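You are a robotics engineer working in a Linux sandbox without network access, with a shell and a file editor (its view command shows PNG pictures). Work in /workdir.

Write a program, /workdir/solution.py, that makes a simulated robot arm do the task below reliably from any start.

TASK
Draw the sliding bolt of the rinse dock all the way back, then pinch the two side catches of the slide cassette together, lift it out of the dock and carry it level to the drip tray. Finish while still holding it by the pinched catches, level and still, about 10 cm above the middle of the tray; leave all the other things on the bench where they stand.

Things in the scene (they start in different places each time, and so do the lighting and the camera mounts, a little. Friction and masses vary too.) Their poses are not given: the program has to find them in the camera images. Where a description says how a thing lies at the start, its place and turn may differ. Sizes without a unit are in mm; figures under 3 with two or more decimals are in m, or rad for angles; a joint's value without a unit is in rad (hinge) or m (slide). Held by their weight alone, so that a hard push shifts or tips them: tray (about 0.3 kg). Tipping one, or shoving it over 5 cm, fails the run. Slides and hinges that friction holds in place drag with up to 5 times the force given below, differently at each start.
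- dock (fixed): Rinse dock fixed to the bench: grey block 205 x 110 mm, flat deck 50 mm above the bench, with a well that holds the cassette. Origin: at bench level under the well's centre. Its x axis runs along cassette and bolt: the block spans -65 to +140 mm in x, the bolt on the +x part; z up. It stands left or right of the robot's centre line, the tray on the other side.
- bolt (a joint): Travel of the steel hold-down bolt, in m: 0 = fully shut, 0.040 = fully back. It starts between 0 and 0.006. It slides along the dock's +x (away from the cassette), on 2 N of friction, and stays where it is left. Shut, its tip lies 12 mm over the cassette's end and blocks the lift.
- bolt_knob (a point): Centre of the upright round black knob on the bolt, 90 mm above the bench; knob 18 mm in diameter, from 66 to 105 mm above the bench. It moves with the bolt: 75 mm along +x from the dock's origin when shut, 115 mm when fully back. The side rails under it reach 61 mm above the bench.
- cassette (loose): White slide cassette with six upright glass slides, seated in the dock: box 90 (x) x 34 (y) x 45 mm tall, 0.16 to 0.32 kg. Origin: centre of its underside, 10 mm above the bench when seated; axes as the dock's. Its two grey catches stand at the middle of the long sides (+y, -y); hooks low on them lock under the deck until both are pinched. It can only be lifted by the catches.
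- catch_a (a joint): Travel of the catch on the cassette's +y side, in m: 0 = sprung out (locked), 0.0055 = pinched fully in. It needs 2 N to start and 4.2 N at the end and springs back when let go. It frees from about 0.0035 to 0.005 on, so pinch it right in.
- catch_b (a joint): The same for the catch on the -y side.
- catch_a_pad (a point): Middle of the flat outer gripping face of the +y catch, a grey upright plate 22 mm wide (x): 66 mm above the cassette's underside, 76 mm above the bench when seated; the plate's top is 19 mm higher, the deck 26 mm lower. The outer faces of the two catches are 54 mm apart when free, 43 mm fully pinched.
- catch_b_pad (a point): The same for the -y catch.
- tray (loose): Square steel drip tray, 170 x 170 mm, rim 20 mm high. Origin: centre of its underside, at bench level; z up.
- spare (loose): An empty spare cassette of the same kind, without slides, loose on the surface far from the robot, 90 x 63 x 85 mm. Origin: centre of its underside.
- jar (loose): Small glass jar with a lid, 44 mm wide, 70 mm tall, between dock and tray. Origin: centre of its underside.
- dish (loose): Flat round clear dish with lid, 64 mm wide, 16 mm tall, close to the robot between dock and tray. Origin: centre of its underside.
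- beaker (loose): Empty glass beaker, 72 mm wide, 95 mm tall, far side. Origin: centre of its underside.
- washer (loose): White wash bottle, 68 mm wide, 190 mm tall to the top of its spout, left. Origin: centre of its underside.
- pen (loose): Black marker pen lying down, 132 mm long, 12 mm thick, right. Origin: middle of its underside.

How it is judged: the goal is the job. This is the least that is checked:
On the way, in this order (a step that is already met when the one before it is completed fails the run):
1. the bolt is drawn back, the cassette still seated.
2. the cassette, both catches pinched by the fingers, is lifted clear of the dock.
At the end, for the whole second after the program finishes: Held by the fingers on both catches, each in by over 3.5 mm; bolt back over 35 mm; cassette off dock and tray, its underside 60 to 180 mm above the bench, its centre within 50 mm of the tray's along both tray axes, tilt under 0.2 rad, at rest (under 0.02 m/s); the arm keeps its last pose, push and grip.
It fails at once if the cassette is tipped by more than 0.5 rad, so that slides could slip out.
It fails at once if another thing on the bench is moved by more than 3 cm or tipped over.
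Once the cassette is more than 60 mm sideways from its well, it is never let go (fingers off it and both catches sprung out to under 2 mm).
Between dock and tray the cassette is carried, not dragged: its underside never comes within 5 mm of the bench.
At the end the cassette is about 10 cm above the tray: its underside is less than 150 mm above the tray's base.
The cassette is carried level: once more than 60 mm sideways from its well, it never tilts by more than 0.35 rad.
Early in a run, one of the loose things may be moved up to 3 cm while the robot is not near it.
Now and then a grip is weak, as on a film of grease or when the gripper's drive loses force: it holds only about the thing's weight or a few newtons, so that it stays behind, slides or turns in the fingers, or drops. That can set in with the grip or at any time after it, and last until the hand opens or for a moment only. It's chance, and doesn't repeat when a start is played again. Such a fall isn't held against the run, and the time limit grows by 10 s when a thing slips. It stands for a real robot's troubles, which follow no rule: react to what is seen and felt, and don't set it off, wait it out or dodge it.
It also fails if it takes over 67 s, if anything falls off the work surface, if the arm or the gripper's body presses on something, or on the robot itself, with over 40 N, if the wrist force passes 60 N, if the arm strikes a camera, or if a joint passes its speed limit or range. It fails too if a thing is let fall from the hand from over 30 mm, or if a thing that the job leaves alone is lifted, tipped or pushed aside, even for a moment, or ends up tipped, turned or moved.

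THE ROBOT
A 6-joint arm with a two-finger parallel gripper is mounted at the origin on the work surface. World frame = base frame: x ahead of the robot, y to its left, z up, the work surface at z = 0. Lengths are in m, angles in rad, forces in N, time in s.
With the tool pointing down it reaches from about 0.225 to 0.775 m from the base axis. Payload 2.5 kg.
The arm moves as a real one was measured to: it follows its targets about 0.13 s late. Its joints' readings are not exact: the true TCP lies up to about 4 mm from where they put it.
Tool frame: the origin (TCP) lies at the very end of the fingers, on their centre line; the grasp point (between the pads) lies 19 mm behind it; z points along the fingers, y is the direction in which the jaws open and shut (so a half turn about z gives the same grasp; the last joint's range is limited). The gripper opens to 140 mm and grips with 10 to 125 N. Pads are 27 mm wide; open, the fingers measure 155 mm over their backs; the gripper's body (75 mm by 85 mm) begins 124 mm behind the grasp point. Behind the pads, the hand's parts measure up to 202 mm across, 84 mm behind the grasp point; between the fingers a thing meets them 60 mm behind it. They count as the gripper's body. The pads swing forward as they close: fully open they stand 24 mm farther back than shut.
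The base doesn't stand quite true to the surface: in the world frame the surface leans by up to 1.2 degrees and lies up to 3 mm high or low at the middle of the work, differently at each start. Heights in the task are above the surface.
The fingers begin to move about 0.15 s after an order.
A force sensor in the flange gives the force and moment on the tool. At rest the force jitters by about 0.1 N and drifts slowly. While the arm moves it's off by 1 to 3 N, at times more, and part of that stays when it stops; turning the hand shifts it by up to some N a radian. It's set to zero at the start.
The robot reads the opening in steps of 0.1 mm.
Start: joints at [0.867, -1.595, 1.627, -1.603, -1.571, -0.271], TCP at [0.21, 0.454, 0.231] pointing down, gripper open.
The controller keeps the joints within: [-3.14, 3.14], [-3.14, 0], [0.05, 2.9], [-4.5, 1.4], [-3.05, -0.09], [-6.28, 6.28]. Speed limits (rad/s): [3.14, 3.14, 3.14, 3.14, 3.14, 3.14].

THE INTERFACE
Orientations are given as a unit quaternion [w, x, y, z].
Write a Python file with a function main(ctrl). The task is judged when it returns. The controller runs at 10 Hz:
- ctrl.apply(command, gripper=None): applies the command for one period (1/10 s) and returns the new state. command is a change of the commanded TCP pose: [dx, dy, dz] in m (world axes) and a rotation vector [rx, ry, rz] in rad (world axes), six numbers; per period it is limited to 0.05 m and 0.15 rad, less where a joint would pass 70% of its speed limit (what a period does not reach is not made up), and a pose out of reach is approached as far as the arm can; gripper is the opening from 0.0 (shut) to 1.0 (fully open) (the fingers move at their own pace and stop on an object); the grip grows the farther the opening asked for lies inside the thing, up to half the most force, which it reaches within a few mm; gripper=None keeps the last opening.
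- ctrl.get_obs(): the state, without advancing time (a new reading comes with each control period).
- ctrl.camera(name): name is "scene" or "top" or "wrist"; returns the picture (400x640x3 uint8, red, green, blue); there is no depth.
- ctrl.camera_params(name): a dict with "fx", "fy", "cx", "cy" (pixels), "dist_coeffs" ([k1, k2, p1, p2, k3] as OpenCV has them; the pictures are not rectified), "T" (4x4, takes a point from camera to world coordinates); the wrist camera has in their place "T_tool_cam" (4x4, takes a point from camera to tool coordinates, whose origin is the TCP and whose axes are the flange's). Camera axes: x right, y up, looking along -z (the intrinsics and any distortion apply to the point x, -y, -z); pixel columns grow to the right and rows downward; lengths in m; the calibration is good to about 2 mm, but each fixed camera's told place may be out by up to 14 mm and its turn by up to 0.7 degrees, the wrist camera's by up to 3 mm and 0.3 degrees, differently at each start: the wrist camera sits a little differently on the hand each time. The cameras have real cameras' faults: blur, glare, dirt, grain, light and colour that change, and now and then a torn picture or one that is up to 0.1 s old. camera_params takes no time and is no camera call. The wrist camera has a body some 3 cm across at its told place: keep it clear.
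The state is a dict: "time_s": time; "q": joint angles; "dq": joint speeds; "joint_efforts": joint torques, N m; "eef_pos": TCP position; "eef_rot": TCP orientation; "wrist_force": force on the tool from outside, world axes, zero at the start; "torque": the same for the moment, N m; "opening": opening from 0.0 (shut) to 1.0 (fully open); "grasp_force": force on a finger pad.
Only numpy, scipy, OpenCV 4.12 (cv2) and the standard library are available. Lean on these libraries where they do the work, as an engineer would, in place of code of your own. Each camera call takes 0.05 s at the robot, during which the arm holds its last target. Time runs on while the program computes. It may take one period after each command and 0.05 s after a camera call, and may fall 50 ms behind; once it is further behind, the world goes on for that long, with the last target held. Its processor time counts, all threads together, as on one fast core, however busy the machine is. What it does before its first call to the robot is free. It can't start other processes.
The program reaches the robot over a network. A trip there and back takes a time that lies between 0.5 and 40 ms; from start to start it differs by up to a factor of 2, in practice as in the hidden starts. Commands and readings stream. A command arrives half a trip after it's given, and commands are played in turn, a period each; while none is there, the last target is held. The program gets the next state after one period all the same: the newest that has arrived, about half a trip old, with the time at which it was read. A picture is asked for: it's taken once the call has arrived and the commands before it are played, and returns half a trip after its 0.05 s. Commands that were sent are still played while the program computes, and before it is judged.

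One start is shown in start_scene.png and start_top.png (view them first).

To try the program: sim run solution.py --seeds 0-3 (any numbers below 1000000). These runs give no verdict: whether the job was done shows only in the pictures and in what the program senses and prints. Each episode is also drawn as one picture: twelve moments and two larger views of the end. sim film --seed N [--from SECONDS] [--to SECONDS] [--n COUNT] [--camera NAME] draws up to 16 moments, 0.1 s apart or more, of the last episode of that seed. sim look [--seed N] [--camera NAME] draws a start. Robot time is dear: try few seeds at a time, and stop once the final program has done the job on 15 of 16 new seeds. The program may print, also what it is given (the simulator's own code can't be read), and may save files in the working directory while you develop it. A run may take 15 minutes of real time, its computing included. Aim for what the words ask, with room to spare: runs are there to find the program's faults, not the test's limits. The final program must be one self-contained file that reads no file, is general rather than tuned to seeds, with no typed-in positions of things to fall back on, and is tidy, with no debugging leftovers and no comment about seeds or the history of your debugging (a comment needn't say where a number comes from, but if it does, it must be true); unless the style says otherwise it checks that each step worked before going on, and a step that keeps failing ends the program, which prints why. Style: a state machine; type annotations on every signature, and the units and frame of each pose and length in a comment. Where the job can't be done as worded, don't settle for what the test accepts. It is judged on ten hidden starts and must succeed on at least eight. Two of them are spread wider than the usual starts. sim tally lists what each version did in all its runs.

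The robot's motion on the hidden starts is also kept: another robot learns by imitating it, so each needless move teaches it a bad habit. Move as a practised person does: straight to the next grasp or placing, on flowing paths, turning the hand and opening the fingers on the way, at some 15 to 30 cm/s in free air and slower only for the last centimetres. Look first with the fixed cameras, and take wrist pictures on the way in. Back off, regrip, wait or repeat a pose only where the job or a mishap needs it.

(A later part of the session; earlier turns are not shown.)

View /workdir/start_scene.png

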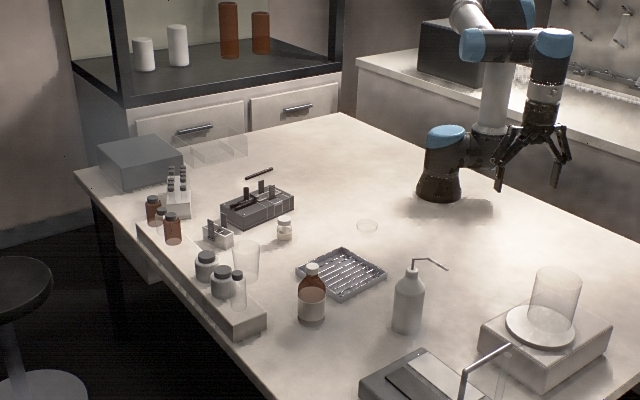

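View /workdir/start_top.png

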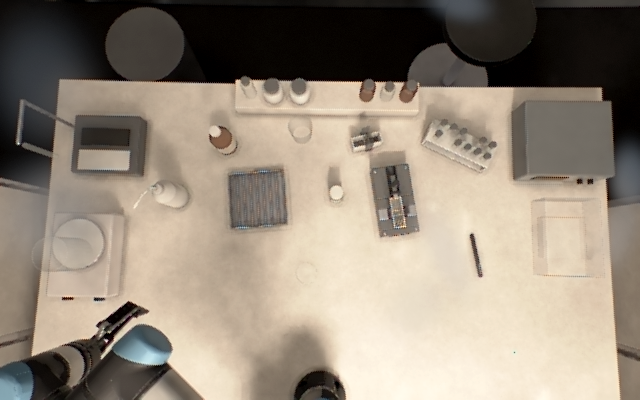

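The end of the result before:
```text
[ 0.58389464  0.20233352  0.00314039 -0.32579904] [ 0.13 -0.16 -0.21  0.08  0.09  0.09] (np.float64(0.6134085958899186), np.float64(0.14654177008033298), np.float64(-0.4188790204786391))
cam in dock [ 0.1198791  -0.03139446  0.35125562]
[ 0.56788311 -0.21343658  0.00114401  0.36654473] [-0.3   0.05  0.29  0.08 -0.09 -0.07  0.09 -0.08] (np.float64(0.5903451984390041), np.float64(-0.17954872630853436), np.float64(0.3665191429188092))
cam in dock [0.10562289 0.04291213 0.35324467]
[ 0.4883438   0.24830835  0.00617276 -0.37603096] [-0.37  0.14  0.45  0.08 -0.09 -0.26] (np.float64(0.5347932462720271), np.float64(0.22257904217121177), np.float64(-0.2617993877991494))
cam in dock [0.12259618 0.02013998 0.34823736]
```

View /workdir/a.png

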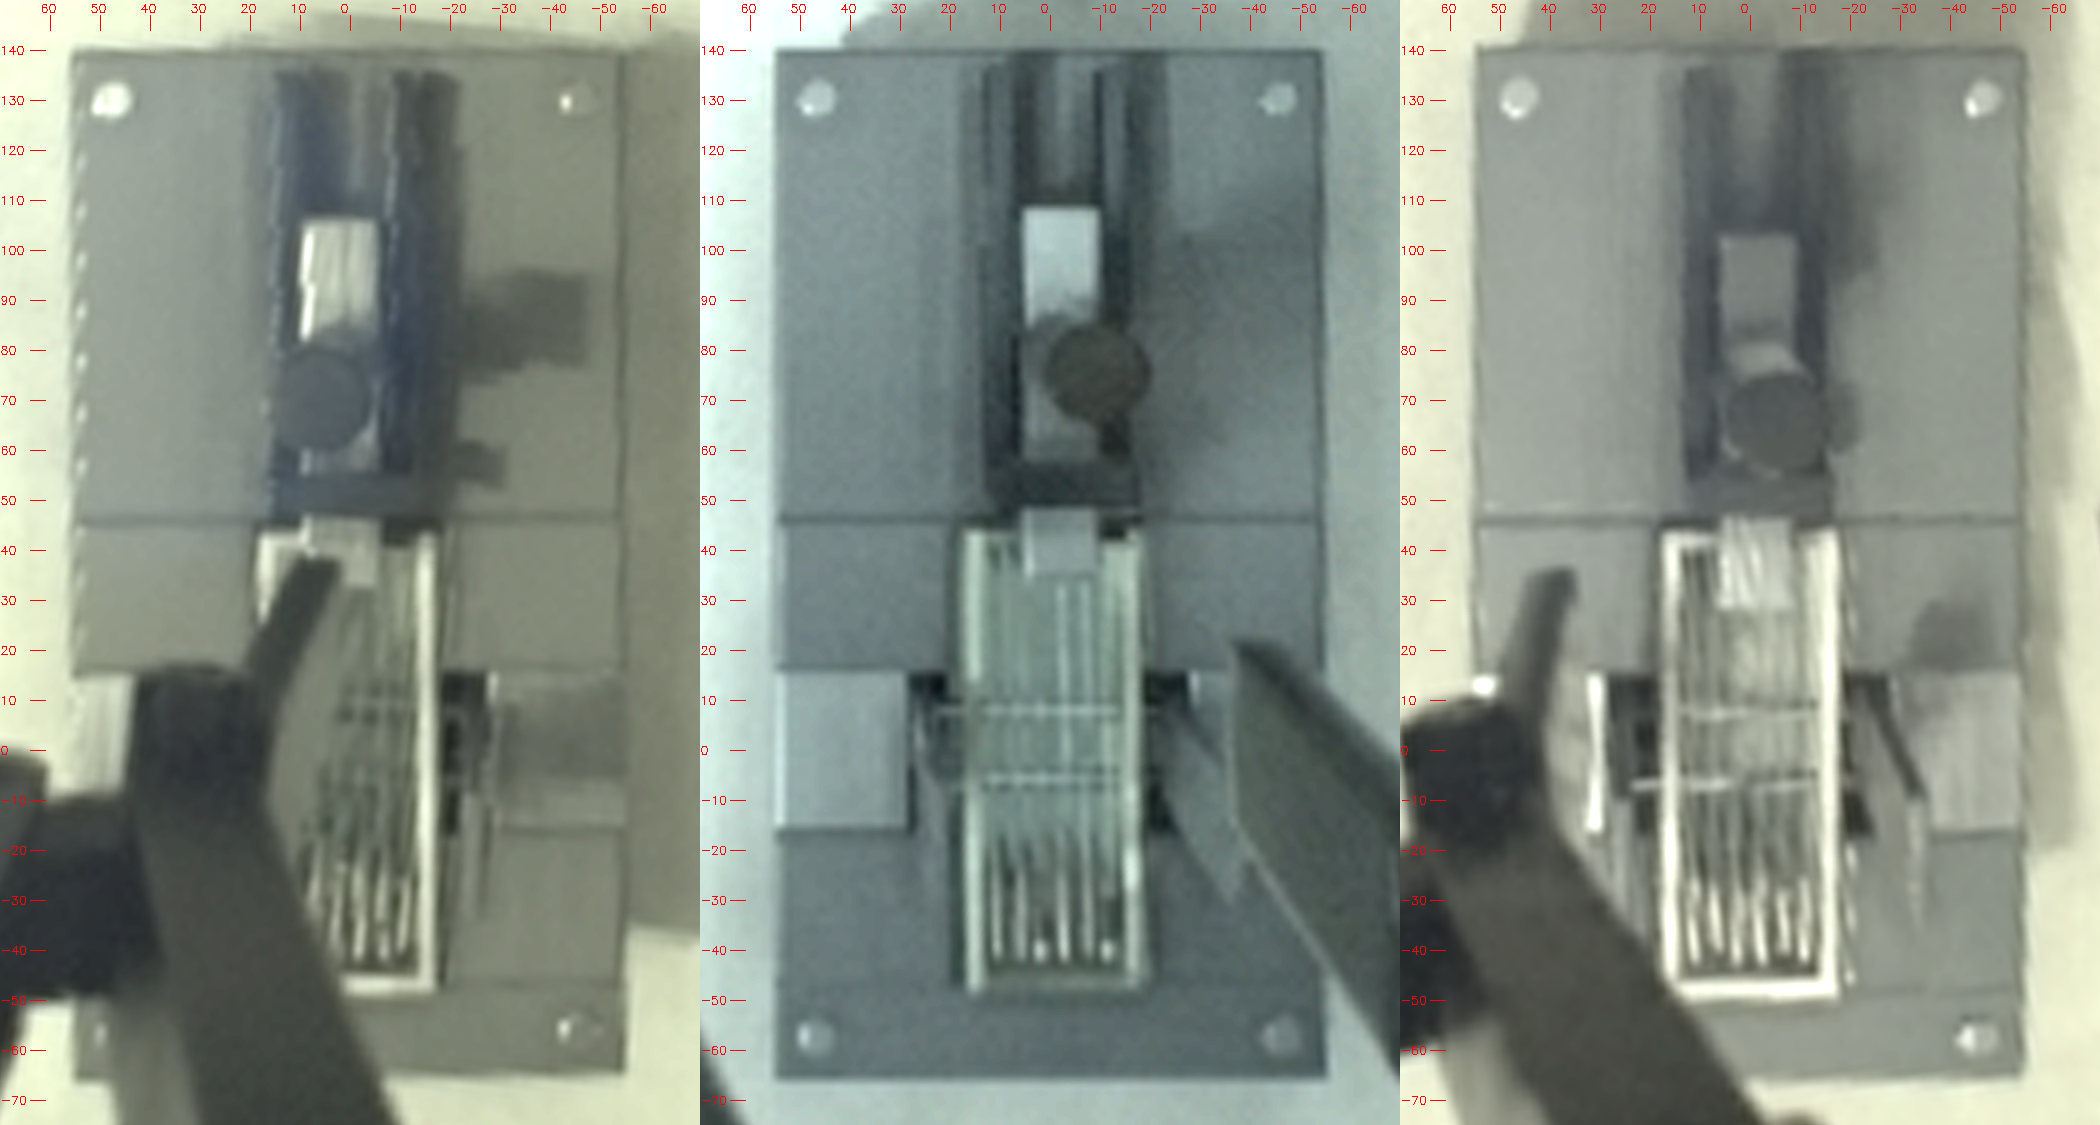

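```bash
cd /workdir; cat > part_vision.py <<'E'
"""Draw back the rinse dock's bolt, pinch the cassette's catches and carry it over the drip tray.

Lengths are in m, angles in rad, forces in N, times in s. A pose is [x, y, z, yaw] of an upright
thing, or of the TCP with the tool pointing down, in the world frame unless a comment says otherwise.
"""
from __future__ import annotations

import itertools
from dataclasses import dataclass
from enum import Enum, auto
from typing import Any, Callable, Sequence

import cv2
import numpy as np
from scipy.spatial.transform import Rotation

Array = np.ndarray

# ---------------------------------------------------------------------------------- geometry


def spin(yaw: float) -> Array:
    """Rotation matrix about the vertical."""
    return Rotation.from_rotvec([0.0, 0.0, yaw]).as_matrix()


def wrap(angle: float, period: float = 2 * np.pi) -> float:
    """The angle (rad) nearest to zero that differs from `angle` by whole periods."""
    return (angle + period / 2) % period - period / 2


def shifted(pose: Array, x: float = 0.0, y: float = 0.0, z: float = 0.0) -> Array:
    """World pose of the point (x, y, z), given in m in the frame of `pose`."""
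    return pose + np.append(spin(pose[3]) @ [x, y, z], 0.0)


def local(frame: Array, pose: Array) -> Array:
    """The world pose `pose` expressed in the frame of the world pose `frame`."""
    return np.append((pose - frame)[:3] @ spin(frame[3]), wrap(pose[3] - frame[3]))


def tool_matrix(obs: dict[str, Any]) -> Array:
    """4x4 transform from tool to world coordinates (m)."""
    matrix = np.eye(4)
    matrix[:3, :3] = Rotation.from_quat(np.roll(obs["eef_rot"], -1)).as_matrix()
    matrix[:3, 3] = obs["eef_pos"]
    return matrix


def tool_pose(obs: dict[str, Any]) -> Array:
    """World pose of the TCP; its yaw is that of the tool's x axis."""
    matrix = tool_matrix(obs)
    return np.append(matrix[:3, 3], np.arctan2(matrix[1, 0], matrix[0, 0]))


# ------------------------------------------------------------------------------------ vision


class View:
    """One picture, evened out in brightness, with the camera's calibration and place."""

    def __init__(self, picture: Array, params: dict[str, Any], to_world: Array) -> None:
        grey = cv2.GaussianBlur(cv2.cvtColor(picture, cv2.COLOR_RGB2GRAY).astype(np.float32), (0, 0), 0.6)
        self.image = grey / (0.5 * cv2.blur(grey, (81, 81)) + 0.5 * float(grey.mean()) + 1.0)
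        self.params = params
        self.eye = to_world[:3, 3]  # m, world frame
        self.axes = to_world[:3, :3]

    def project(self, points: Array) -> Array:
        """Pixels (..., 2) of world points (..., 3; m)."""
        cam = ((points - self.eye) @ self.axes).astype(np.float32)
        depth = np.maximum(-cam[..., 2], 1e-3)
        x, y = cam[..., 0] / depth, -cam[..., 1] / depth
        k1, k2, p1, p2, k3 = (float(k) for k in self.params["dist_coeffs"])
        if any((k1, k2, p1, p2, k3)):
            r2 = x * x + y * y
            radial = 1 + r2 * (k1 + r2 * (k2 + r2 * k3))
            x, y = (x * radial + 2 * p1 * x * y + p2 * (r2 + 2 * x * x),
                    y * radial + 2 * p2 * x * y + p1 * (r2 + 2 * y * y))
        return np.stack([self.params["fx"] * x + self.params["cx"],
                         self.params["fy"] * y + self.params["cy"]], -1).astype(np.float32)

    def sample(self, pixels: Array) -> Array:
        """Brightness at pixels (rows, columns, 2); NaN where nothing can be seen."""
        return cv2.remap(self.image, pixels, None, cv2.INTER_LINEAR, borderValue=np.nan)

    def blank_hand(self, tool: Array, gap: float) -> None:
        """Blank out the gripper. `tool`: 4x4 tool-to-world transform; `gap`: jaw opening (m)."""
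        half, back = gap / 2, -0.024 * (gap / JAW_TRAVEL) ** 2
        parts = [[(0.040, -0.045, -0.140), (0.040, 0.045, -0.140), (0.040, -0.045, -0.190), (0.040, 0.045, -0.190)]]
        for s in (-1, 1):  # corners of each pad and of its linkage: m, tool frame
            parts.append([(0.015, s * y, back + z) for y in (half - 0.001, half + 0.009) for z in (0.002, -0.070)])
            parts.append([(0.020, s * (half - 0.010), back - 0.060), (0.020, s * (half + 0.030), back - 0.060),
                          (0.020, s * (0.068 + half / 2), -0.115), (0.020, s * 0.065, -0.165), (0.020, 0.0, -0.165)])
        for part in parts:
            corners = np.vstack([part, np.multiply(part, (-1, 1, 1))])
            outline = cv2.convexHull(self.project(corners @ tool[:3, :3].T + tool[:3, 3]))
            cv2.fillConvexPoly(self.image, outline.round().astype(np.int32), np.nan)


class Mark(Enum):
    """How a straight feature of a thing looks in a picture."""
    STEP = auto()  # brighter on the side to which its normal points
    BRIGHT = auto()  # thin bright line
    DARK = auto()  # thin dark line


@dataclass(frozen=True)
class Probes:
    """Points on a thing's features, with the direction across each feature (m, thing's frame)."""
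    points: Array
    normals: Array
    marks: Array

    @staticmethod
    def line(start: Sequence[float], end: Sequence[float], normal: Sequence[float], mark: Mark, count: int) -> Probes:
        share = (np.arange(count)[:, None] + 0.5) / count
        return Probes(np.add(start, share * np.subtract(end, start)), np.tile(normal, (count, 1)),
                      np.full(count, mark.value))

    @staticmethod
    def join(parts: Sequence[Probes]) -> Probes:
        return Probes(np.vstack([p.points for p in parts]), np.vstack([p.normals for p in parts]),
                      np.concatenate([p.marks for p in parts]))


Model = Callable[[Array], Probes]  # the camera's place (m, thing's frame) -> the features it sees


def block_outline(eye: Array, x0: float, x1: float, half: float, height: float, spacing: float) -> list[Probes]:
    """Silhouette of a dark block: the foot of each side that faces the camera, the top of the others."""
    lines = []
    for x, s in ((x0, -1), (x1, 1)):
        z = 0.0 if s * (eye[0] - x) > 0 else height
        lines.append(Probes.line((x, -half, z), (x, half, z), (s, 0, 0), Mark.STEP, round(2 * half / spacing)))
        y = s * half
        z = 0.0 if s * (eye[1] - y) > 0 else height
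        lines.append(Probes.line((x0, y, z), (x1, y, z), (0, s, 0), Mark.STEP, round((x1 - x0) / spacing)))
    return lines


def cassette_rim(z: float) -> list[Probes]:
    """The white rim of the cassette, at height z (m)."""
    x, y = 0.0437, 0.0157
    return [line for s in (-1, 1) for line in (
        Probes.line((-x, s * y, z), (x, s * y, z), (0, 1, 0), Mark.BRIGHT, 14),
        Probes.line((s * x, -y, z), (s * x, y, z), (1, 0, 0), Mark.BRIGHT, 6))]


def dock_model(eye: Array) -> Probes:
    """The dock's block, the seam across its deck, the bolt's dark rails and the seated cassette."""
    lines = block_outline(eye, *DOCK_SPAN, DOCK_WIDTH / 2, DECK_HEIGHT, 0.010)
    lines += cassette_rim(SEAT_HEIGHT + CASSETTE_HEIGHT)
    for s in (-1, 1):
        lines.append(Probes.line((0.046, s * 0.022, DECK_HEIGHT), (0.046, s * 0.052, DECK_HEIGHT), (1, 0, 0), Mark.DARK, 4))
        lines.append(Probes.line((0.055, s * 0.014, 0.056), (0.135, s * 0.014, 0.056), (0, s, 0), Mark.STEP, 6))
    return Probes.join(lines)


def tray_model(eye: Array) -> Probes:
    """The tray's outline."""
    return Probes.join(block_outline(eye, -TRAY_SIDE / 2, TRAY_SIDE / 2, TRAY_SIDE / 2, TRAY_RIM, 0.010))


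def match(view: View, model: Model, poses: Array) -> Array:
    """How well the model shows in the view (-1 to 1) at each of some neighbouring world poses."""
    middle = poses.mean(axis=0)
    probes = model(local(middle, np.append(view.eye, 0.0))[:3])
    placed = probes.points @ spin(middle[3]).T + middle[:3]
    across = view.project(placed + 0.001 * probes.normals @ spin(middle[3]).T) - view.project(placed)
    across *= PROBE_PIXELS / (np.linalg.norm(across, axis=1, keepdims=True) + 1e-9)
    yaws, which = np.unique(poses[:, 3], return_inverse=True)
    turned = np.stack([probes.points @ spin(yaw).T for yaw in yaws])
    pixels = view.project(turned[which] + poses[:, None, :3])
    before, on, after = (view.sample(pixels + k * across) for k in (-1, 0, 1))
    contrast = np.where(probes.marks == Mark.STEP.value, after - before,
                        np.where(probes.marks == Mark.BRIGHT.value, 1, -1) * (2 * on - before - after)
                        - 0.5 * np.abs(after - before))
    votes = contrast / (np.abs(contrast) + CONTRAST_SCALE)
    seen = np.isfinite(votes).sum(axis=1)
    return np.nansum(votes, axis=1) / np.maximum(seen, 0.6 * len(probes.marks))


def search(view: View, model: Model, guess: Array, reach: float, step: float, turns: Sequence[float]) -> tuple[Array, float]:
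    """Best pose and its match on a level grid: +-`reach` by `step` (m), at yaw offsets `turns` (rad)."""
    shifts = np.arange(-round(reach / step), round(reach / step) + 1) * step
    poses = guess + np.array(list(itertools.product(shifts, shifts, [0.0], turns)))
    scores = match(view, model, poses)
    return poses[scores.argmax()], float(scores.max())


def polish(view: View, model: Model, pose: Array, step: float, free_depth: bool = False) -> tuple[Array, float]:
    """Climb to the best match nearby, from steps of `step` (m) down to an eighth of that."""
    sight = (view.eye - pose[:3]) / (view.eye[2] - pose[2])
    axes = np.array([[1, 0, 0, 0], [0, 1, 0, 0], [0, 0, 0, 10]] + [[*(3 * sight), 0]] * free_depth)
    moves = np.array(list(itertools.product((0, -1, 1), repeat=len(axes)))) @ axes
    finest, score = step / 8, -1.0
    for _ in range(14):
        scores = match(view, model, pose + step * moves)
        best = scores.argmax()
        pose, score = pose + step * moves[best], float(scores[best])
        if best == 0:
            step /= 2
            if step < finest:
                break
    return pose, score


def dark_rectangles(view: View, length: float, width: float, count: int) -> list[Array]:
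    """World poses of the centres of the likeliest dark length x width (m) rectangles within reach."""
    size, cell = 256, 0.004  # a bird's-eye map of the bench: cells per side, m per cell
    x, y = np.meshgrid(np.arange(size) * cell, (np.arange(size) - size / 2) * cell)
    plan = np.nan_to_num(view.sample(view.project(np.dstack([x, y, np.full_like(x, TRAY_RIM)]))), nan=1.0)
    a, b = round(length / 2 / cell), round(width / 2 / cell)
    best, best_yaw = np.full_like(plan, -1.0), np.zeros_like(plan)
    for degrees in range(-45, 45 if a == b else 135, 4):
        turn = cv2.getRotationMatrix2D((size / 2, size / 2), degrees, 1.0)
        turned = cv2.warpAffine(plan, turn, plan.shape, borderMode=cv2.BORDER_REPLICATE)
        sides = []
        for axis, offset, run, slack in ((1, a, (1, 2 * b - 1), (1, 3)), (0, b, (2 * a - 1, 1), (3, 1))):
            slope = cv2.Sobel(turned, -1, axis, 1 - axis, ksize=1)
            edge = cv2.blur(slope / (np.abs(slope) + CONTRAST_SCALE), run)
            sides += [np.roll(cv2.dilate(s * edge, np.ones(slack, np.uint8)), -s * offset, axis) for s in (-1, 1)]
        score = cv2.warpAffine(sum(sides) / 4 + np.minimum.reduce(sides), turn, plan.shape, flags=cv2.WARP_INVERSE_MAP)
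        best_yaw[score > best] = np.radians(degrees)
        best = np.maximum(best, score)
    radius = np.hypot(x, y)
    best[(radius < ARM_REACH[0]) | (radius > ARM_REACH[1])] = -1.0
    found = []
    for _ in range(count):
        peak = np.unravel_index(best.argmax(), best.shape)
        found.append(np.array([x[peak], y[peak], 0.0, best_yaw[peak]]))
        best[np.hypot(x - x[peak], y - y[peak]) < 0.04] = -1.0
    return found


def locate(top: View, scene: View, model: Model, guesses: Sequence[Array]) -> tuple[Array, float]:
    """Fit each guessed world pose in the top view, and keep the one that both fixed cameras bear out best."""
    fits = [search(top, model, guess, 0.018, 0.003, (-0.05, 0.0, 0.05)) for guess in guesses]
    results = []
    for rough, _ in sorted(fits, key=lambda fit: -fit[1])[:2]:
        pose, top_score = polish(top, model, rough, 0.002)
        _, scene_score = search(scene, model, pose, 0.048, 0.004, (0.0,))
        results.append((pose, (top_score + scene_score) / 2))
        DBG.append((pose,top_score,scene_score))
    return max(results, key=lambda result: result[1])


def survey(top: View, scene: View) -> tuple[tuple[Array, float], tuple[Array, float]]:
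    """(World pose, match) of the dock and of the tray, from the fixed cameras."""
    centres = dark_rectangles(top, DOCK_SPAN[1] - DOCK_SPAN[0], DOCK_WIDTH, 3)
    dock = locate(top, scene, dock_model, [shifted(centre + [0, 0, 0, flip], x=-sum(DOCK_SPAN) / 2)
                                           for centre in centres for flip in (0.0, np.pi)])
    squares = dark_rectangles(top, TRAY_SIDE, TRAY_SIDE, 8)
    squares.sort(key=lambda square: bool(square[1] * dock[0][1] > 0))
    return dock, locate(top, scene, tray_model, squares[:3])

DBG=[]
JAW_TRAVEL=.14; DOCK_SPAN=(-.065,.14); DOCK_WIDTH=.11; DECK_HEIGHT=.05; SEAT_HEIGHT=.01; CASSETTE_HEIGHT=.045
TRAY_SIDE=.17; TRAY_RIM=.02; PROBE_PIXELS=1.4; CONTRAST_SCALE=.1; ARM_REACH=(.225,.775)
E
cat > t1.py <<'E'
import sys,importlib; V=importlib.import_module(sys.argv[1] if len(sys.argv)>1 else 'part_vision')
import pickle,glob,time,cv2,numpy as np
np.set_printoptions(precision=3,suppress=True,linewidth=200)
def draw(im,view,model,pose,s=4,r=45):
    p=model(V.local(pose,np.append(view.eye,0))[:3]); uv=view.project(p.points@V.spin(pose[3]).T+pose[:3]); c=uv.mean(0).round().astype(int)
    g=cv2.getRectSubPix(np.ascontiguousarray(im[:,:,::-1]),(2*r+1,2*r+1),tuple(map(float,c))); g=np.clip(g*(240/np.percentile(g,98)),0,255).astype(np.uint8); g=cv2.resize(g,None,fx=s,fy=s,interpolation=cv2.INTER_CUBIC)
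    for u in uv: cv2.circle(g,tuple(((u-c+r+.5)*s).astype(int).tolist()),1,(0,0,255),-1)
    return g
if __name__=='__main__':
  out=[]
  for f in sorted(glob.glob('d/s*.pk')):
    d=pickle.load(open(f,'rb')); t=time.process_time(); V.DBG.clear()
    top=V.View(d['top'],d['top_p'],d['top_p']['T']); sc=V.View(d['scene'],d['scene_p'],d['scene_p']['T'])
    a,b=V.survey(top,sc); print(f,a[0],b[0],round(time.process_time()-t,2),[(round(x[1],2),round(x[2],2)) for x in V.DBG])
    out+=[draw(d['top'],top,V.dock_model,a[0],3),draw(d['top'],top,V.tray_model,b[0],3)]
  cv2.imwrite('a.png',np.vstack([np.hstack(out[i:i+6]) for i in range(0,len(out)-5,6)]))
E
OMP_NUM_THREADS=1 python3 t1.py
cat > t2.py <<'E'
from t1 import *
out=[]
for f,g in zip(sorted(glob.glob('w/*.pk')),([0.5839,0.2023,0,-.326],[.5679,-.2134,0,.3665],[.4883,.2483,0,-.376])):
    d=pickle.load(open(f,'rb')); np.set_printoptions(precision=1)
    for k,(im,o0,o1,n) in enumerate(d['pics']):
        if k<2: continue
        s=''
        for o in (o0,o1):
            t=time.process_time()
            T=V.tool_matrix(o); v=V.View(im,d['par'],T@d['par']['T_tool_cam']); v.blank_hand(T,o['opening']*.14)
            p,s0=V.search(v,V.dock_model,np.array(g)+[.02,-.025,0,.02],.048,.003,(-.03,0,.03))
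            p,s1=V.polish(v,V.dock_model,p,.002,True)
            s+=f' {(p-g)*1e3} {s0:.2f} {s1:.2f} t={time.process_time()-t:.3f}'
        print(k,s,(o1['eef_pos']-o0['eef_pos'])*1e3)
        if k in(3,5,8,9):
            im=im.copy(); im[np.isnan(v.image)]=im[np.isnan(v.image)]//2+np.array([0,0,60],np.uint8); out.append(draw(im,v,V.dock_model,p,3,80))
cv2.imwrite('b.png',np.vstack([np.hstack(out[i:i+4]) for i in range(0,12,4)]))
E
OMP_NUM_THREADS=1 python3 t2.py
```

View /workdir/a.png

View /workdir/b.png

```text
d/s000.pk [ 0.365 -0.154  0.     0.072] [ 0.575  0.226  0.    -0.389] 0.19 [(0.27, 0.28), (0.26, 0.19), (0.31, 0.34), (0.31, 0.08)]
d/s001.pk [ 0.473 -0.241  0.     0.05 ] [ 0.513  0.176  0.    -0.147] 0.15 [(0.45, 0.48), (0.3, 0.13), (0.54, 0.83), (0.3, 0.71)]
d/s002.pk [ 0.555 -0.194  0.     0.356] [ 0.362  0.296  0.    -0.012] 0.14 [(0.47, 0.31), (0.27, 0.29), (0.66, 0.7), (0.38, 0.38)]
d/s003.pk [ 0.529  0.278  0.    -0.337] [ 0.465 -0.244  0.    -0.157] 0.14 [(0.54, 0.36), (0.31, 0.21), (0.75, 0.79), (0.37, 0.48)]
d/s004.pk [ 0.598  0.205  0.    -0.359] [ 0.488 -0.244  0.    -0.155] 0.17 [(0.48, 0.33), (0.31, 0.21), (0.78, 0.75), (0.56, 0.49)]
d/s005.pk [ 0.558 -0.234  0.    -0.187] [ 0.529  0.165  0.    -0.187] 0.13 [(0.61, 0.42), (0.32, 0.48), (0.76, 0.79), (0.28, 0.07)]
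d/s006.pk [0.496 0.291 0.    0.242] [ 0.547 -0.313  0.    -0.035] 0.14 [(0.54, 0.32), (0.29, 0.28), (0.71, 0.79), (0.37, 0.36)]
d/s007.pk [ 0.447 -0.208  0.    -0.224] [0.569 0.207 0.    0.127] 0.13 [(0.57, 0.48), (0.26, 0.26), (0.69, 0.71), (0.27, 0.3)]
d/s008.pk [ 0.603  0.097  0.    -0.087] [ 0.608 -0.289  0.    -0.04 ] 0.14 [(0.59, 0.41), (0.26, 0.22), (0.72, 0.75), (0.36, 0.29)]
d/s009.pk [ 0.333  0.28   0.    -0.364] [ 0.407 -0.2    0.    -0.15 ] 0.15 [(0.44, 0.41), (0.26, 0.22), (0.31, 0.77), (0.2, 0.36)]
d/s010.pk [ 0.562 -0.08   0.     0.202] [0.458 0.248 0.    0.152] 0.15 [(0.47, 0.33), (0.29, 0.17), (0.56, 0.62), (0.27, 0.06)]
d/s011.pk [ 0.609  0.242  0.    -0.292] [ 0.546 -0.214  0.     0.142] 0.14 [(0.5, 0.42), (0.29, 0.41), (0.74, 0.74), (0.74, 0.74)]
2  [-3.1 10.   8.3 20. ] 0.39 0.49 t=0.058 [  9.  -19.6   6.8 -57.5] 0.31 0.49 t=0.037 [ 20.3 -15.4  -1.1]
3  [-4.3  5.6  6.  12.5] 0.48 0.51 t=0.034 [ 11.8 -13.3   4.5 -55. ] 0.37 0.51 t=0.036 [ 17.7 -13.6  -1. ]
4  [-3.8  2.1  6.8  5. ] 0.48 0.54 t=0.030 [  8.5  -5.8   6.  -40. ] 0.38 0.54 t=0.032 [10.8 -8.4 -0.7]
5  [ 1.1 -1.   9.8 -5. ] 0.35 0.46 t=0.031 [ 1.  -1.1 10.5  0. ] 0.34 0.46 t=0.037 [ 0.  0. -0.]
6  [ 0.7 -0.7 12.8 -7.5] 0.35 0.48 t=0.036 [  0.8  -0.5   3.  -10. ] 0.41 0.48 t=0.031 [-0.1  0.  -9.9]
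7  [ -4.3 -29.5  -4.5 -20. ] 0.30 0.32 t=0.036 [ 0.8 -0.8  4.5 -5. ] 0.33 0.43 t=0.035 [-0.1 -0.  -5.1]
8  [ 1.2 -0.8  9.  -2.5] 0.26 0.40 t=0.039 [ 1.2 -0.8  9.  -2.5] 0.26 0.40 t=0.035 [ 0. -0.  0.]
9  [ -4.3 -30.   -6.8   0. ] 0.29 0.33 t=0.037 [ -4.3 -30.   -6.8   0. ] 0.29 0.33 t=0.038 [-0. -0. -0.]
2  [ 1.2  9.1 -2.3 17.5] 0.38 0.41 t=0.051 [  6.5 -27.   -5.2 -15. ] 0.40 0.41 t=0.036 [ 16.8 -28.   -0.9]
3  [-0.7  7.3 -0.8  5. ] 0.54 0.55 t=0.034 [  8.1 -20.7  -3.  -20. ] 0.54 0.55 t=0.032 [ 14.7 -24.8  -0.8]
4  [ -1.7   7.2   9.8 -12.5] 0.45 0.51 t=0.034 [  5.8  -8.3   6.  -10. ] 0.46 0.47 t=0.039 [  8.1 -13.7  -0.6]
5  [0.6 1.  3.  0. ] 0.46 0.55 t=0.034 [0.6 1.  3.  2.5] 0.46 0.55 t=0.038 [ 0.   0.  -0.1]
6  [ 0.4  1.3  6.8 -2.5] 0.45 0.56 t=0.037 [ 0.3  1.6 -0.8 -7.5] 0.50 0.56 t=0.034 [-0.   0.  -8.8]
7  [0.3 1.  4.5 0. ] 0.40 0.54 t=0.039 [ 0.3  0.6 -0.8  0. ] 0.46 0.54 t=0.037 [-0.   0.  -4.3]
8  [0.4 0.8 3.8 0. ] 0.39 0.51 t=0.037 [0.4 0.8 3.8 0. ] 0.39 0.51 t=0.042 [-0.  0.  0.]
9  [0.2 0.7 3.  0. ] 0.40 0.52 t=0.041 [0.6 1.  4.5 2.5] 0.40 0.53 t=0.036 [-0. -0. -0.]
2  [  3.7  -3.6   6.  -20. ] 0.43 0.47 t=0.046 [ 12.8 -24.4   4.5 -90. ] 0.30 0.47 t=0.040 [ 16.3 -11.6  -1. ]
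3  [-3.2  5.8 11.3 15. ] 0.46 0.59 t=0.039 [ 10.3  -8.1  10.5 -52.5] 0.31 0.59 t=0.043 [ 15.7 -11.3  -1. ]
4  [-1.3  3.1 18.   5. ] 0.35 0.51 t=0.038 [ 18.2  -6.6  16.5 -30. ] 0.28 0.39 t=0.034 [ 7.9 -5.7 -0.6]
5  [ 2.1  0.6 17.2 -7.5] 0.28 0.47 t=0.034 [ 9.3 -2.9 12.  -5. ] 0.28 0.37 t=0.035 [-0. -0. -0.]
6  [ 10.9  -4.   18.  -10. ] 0.24 0.34 t=0.036 [  2.2   0.5  11.3 -10. ] 0.35 0.49 t=0.036 [-0.  -0.  -9.8]
7  [ 11.   -3.9  16.5 -10. ] 0.27 0.36 t=0.037 [ 2.1 -0.7 10.5  0. ] 0.34 0.46 t=0.036 [-0.1 -0.  -5.4]
8  [10.4 -3.9 12.8 -7.5] 0.29 0.37 t=0.037 [10.4 -3.9 12.8 -5. ] 0.29 0.37 t=0.032 [ 0. -0.  0.]
9  [ 10.9  -3.   13.5 -20. ] 0.31 0.41 t=0.034 [ 23.   -8.   13.5 -20. ] 0.31 0.38 t=0.033 [-0.  0. -0.]
```

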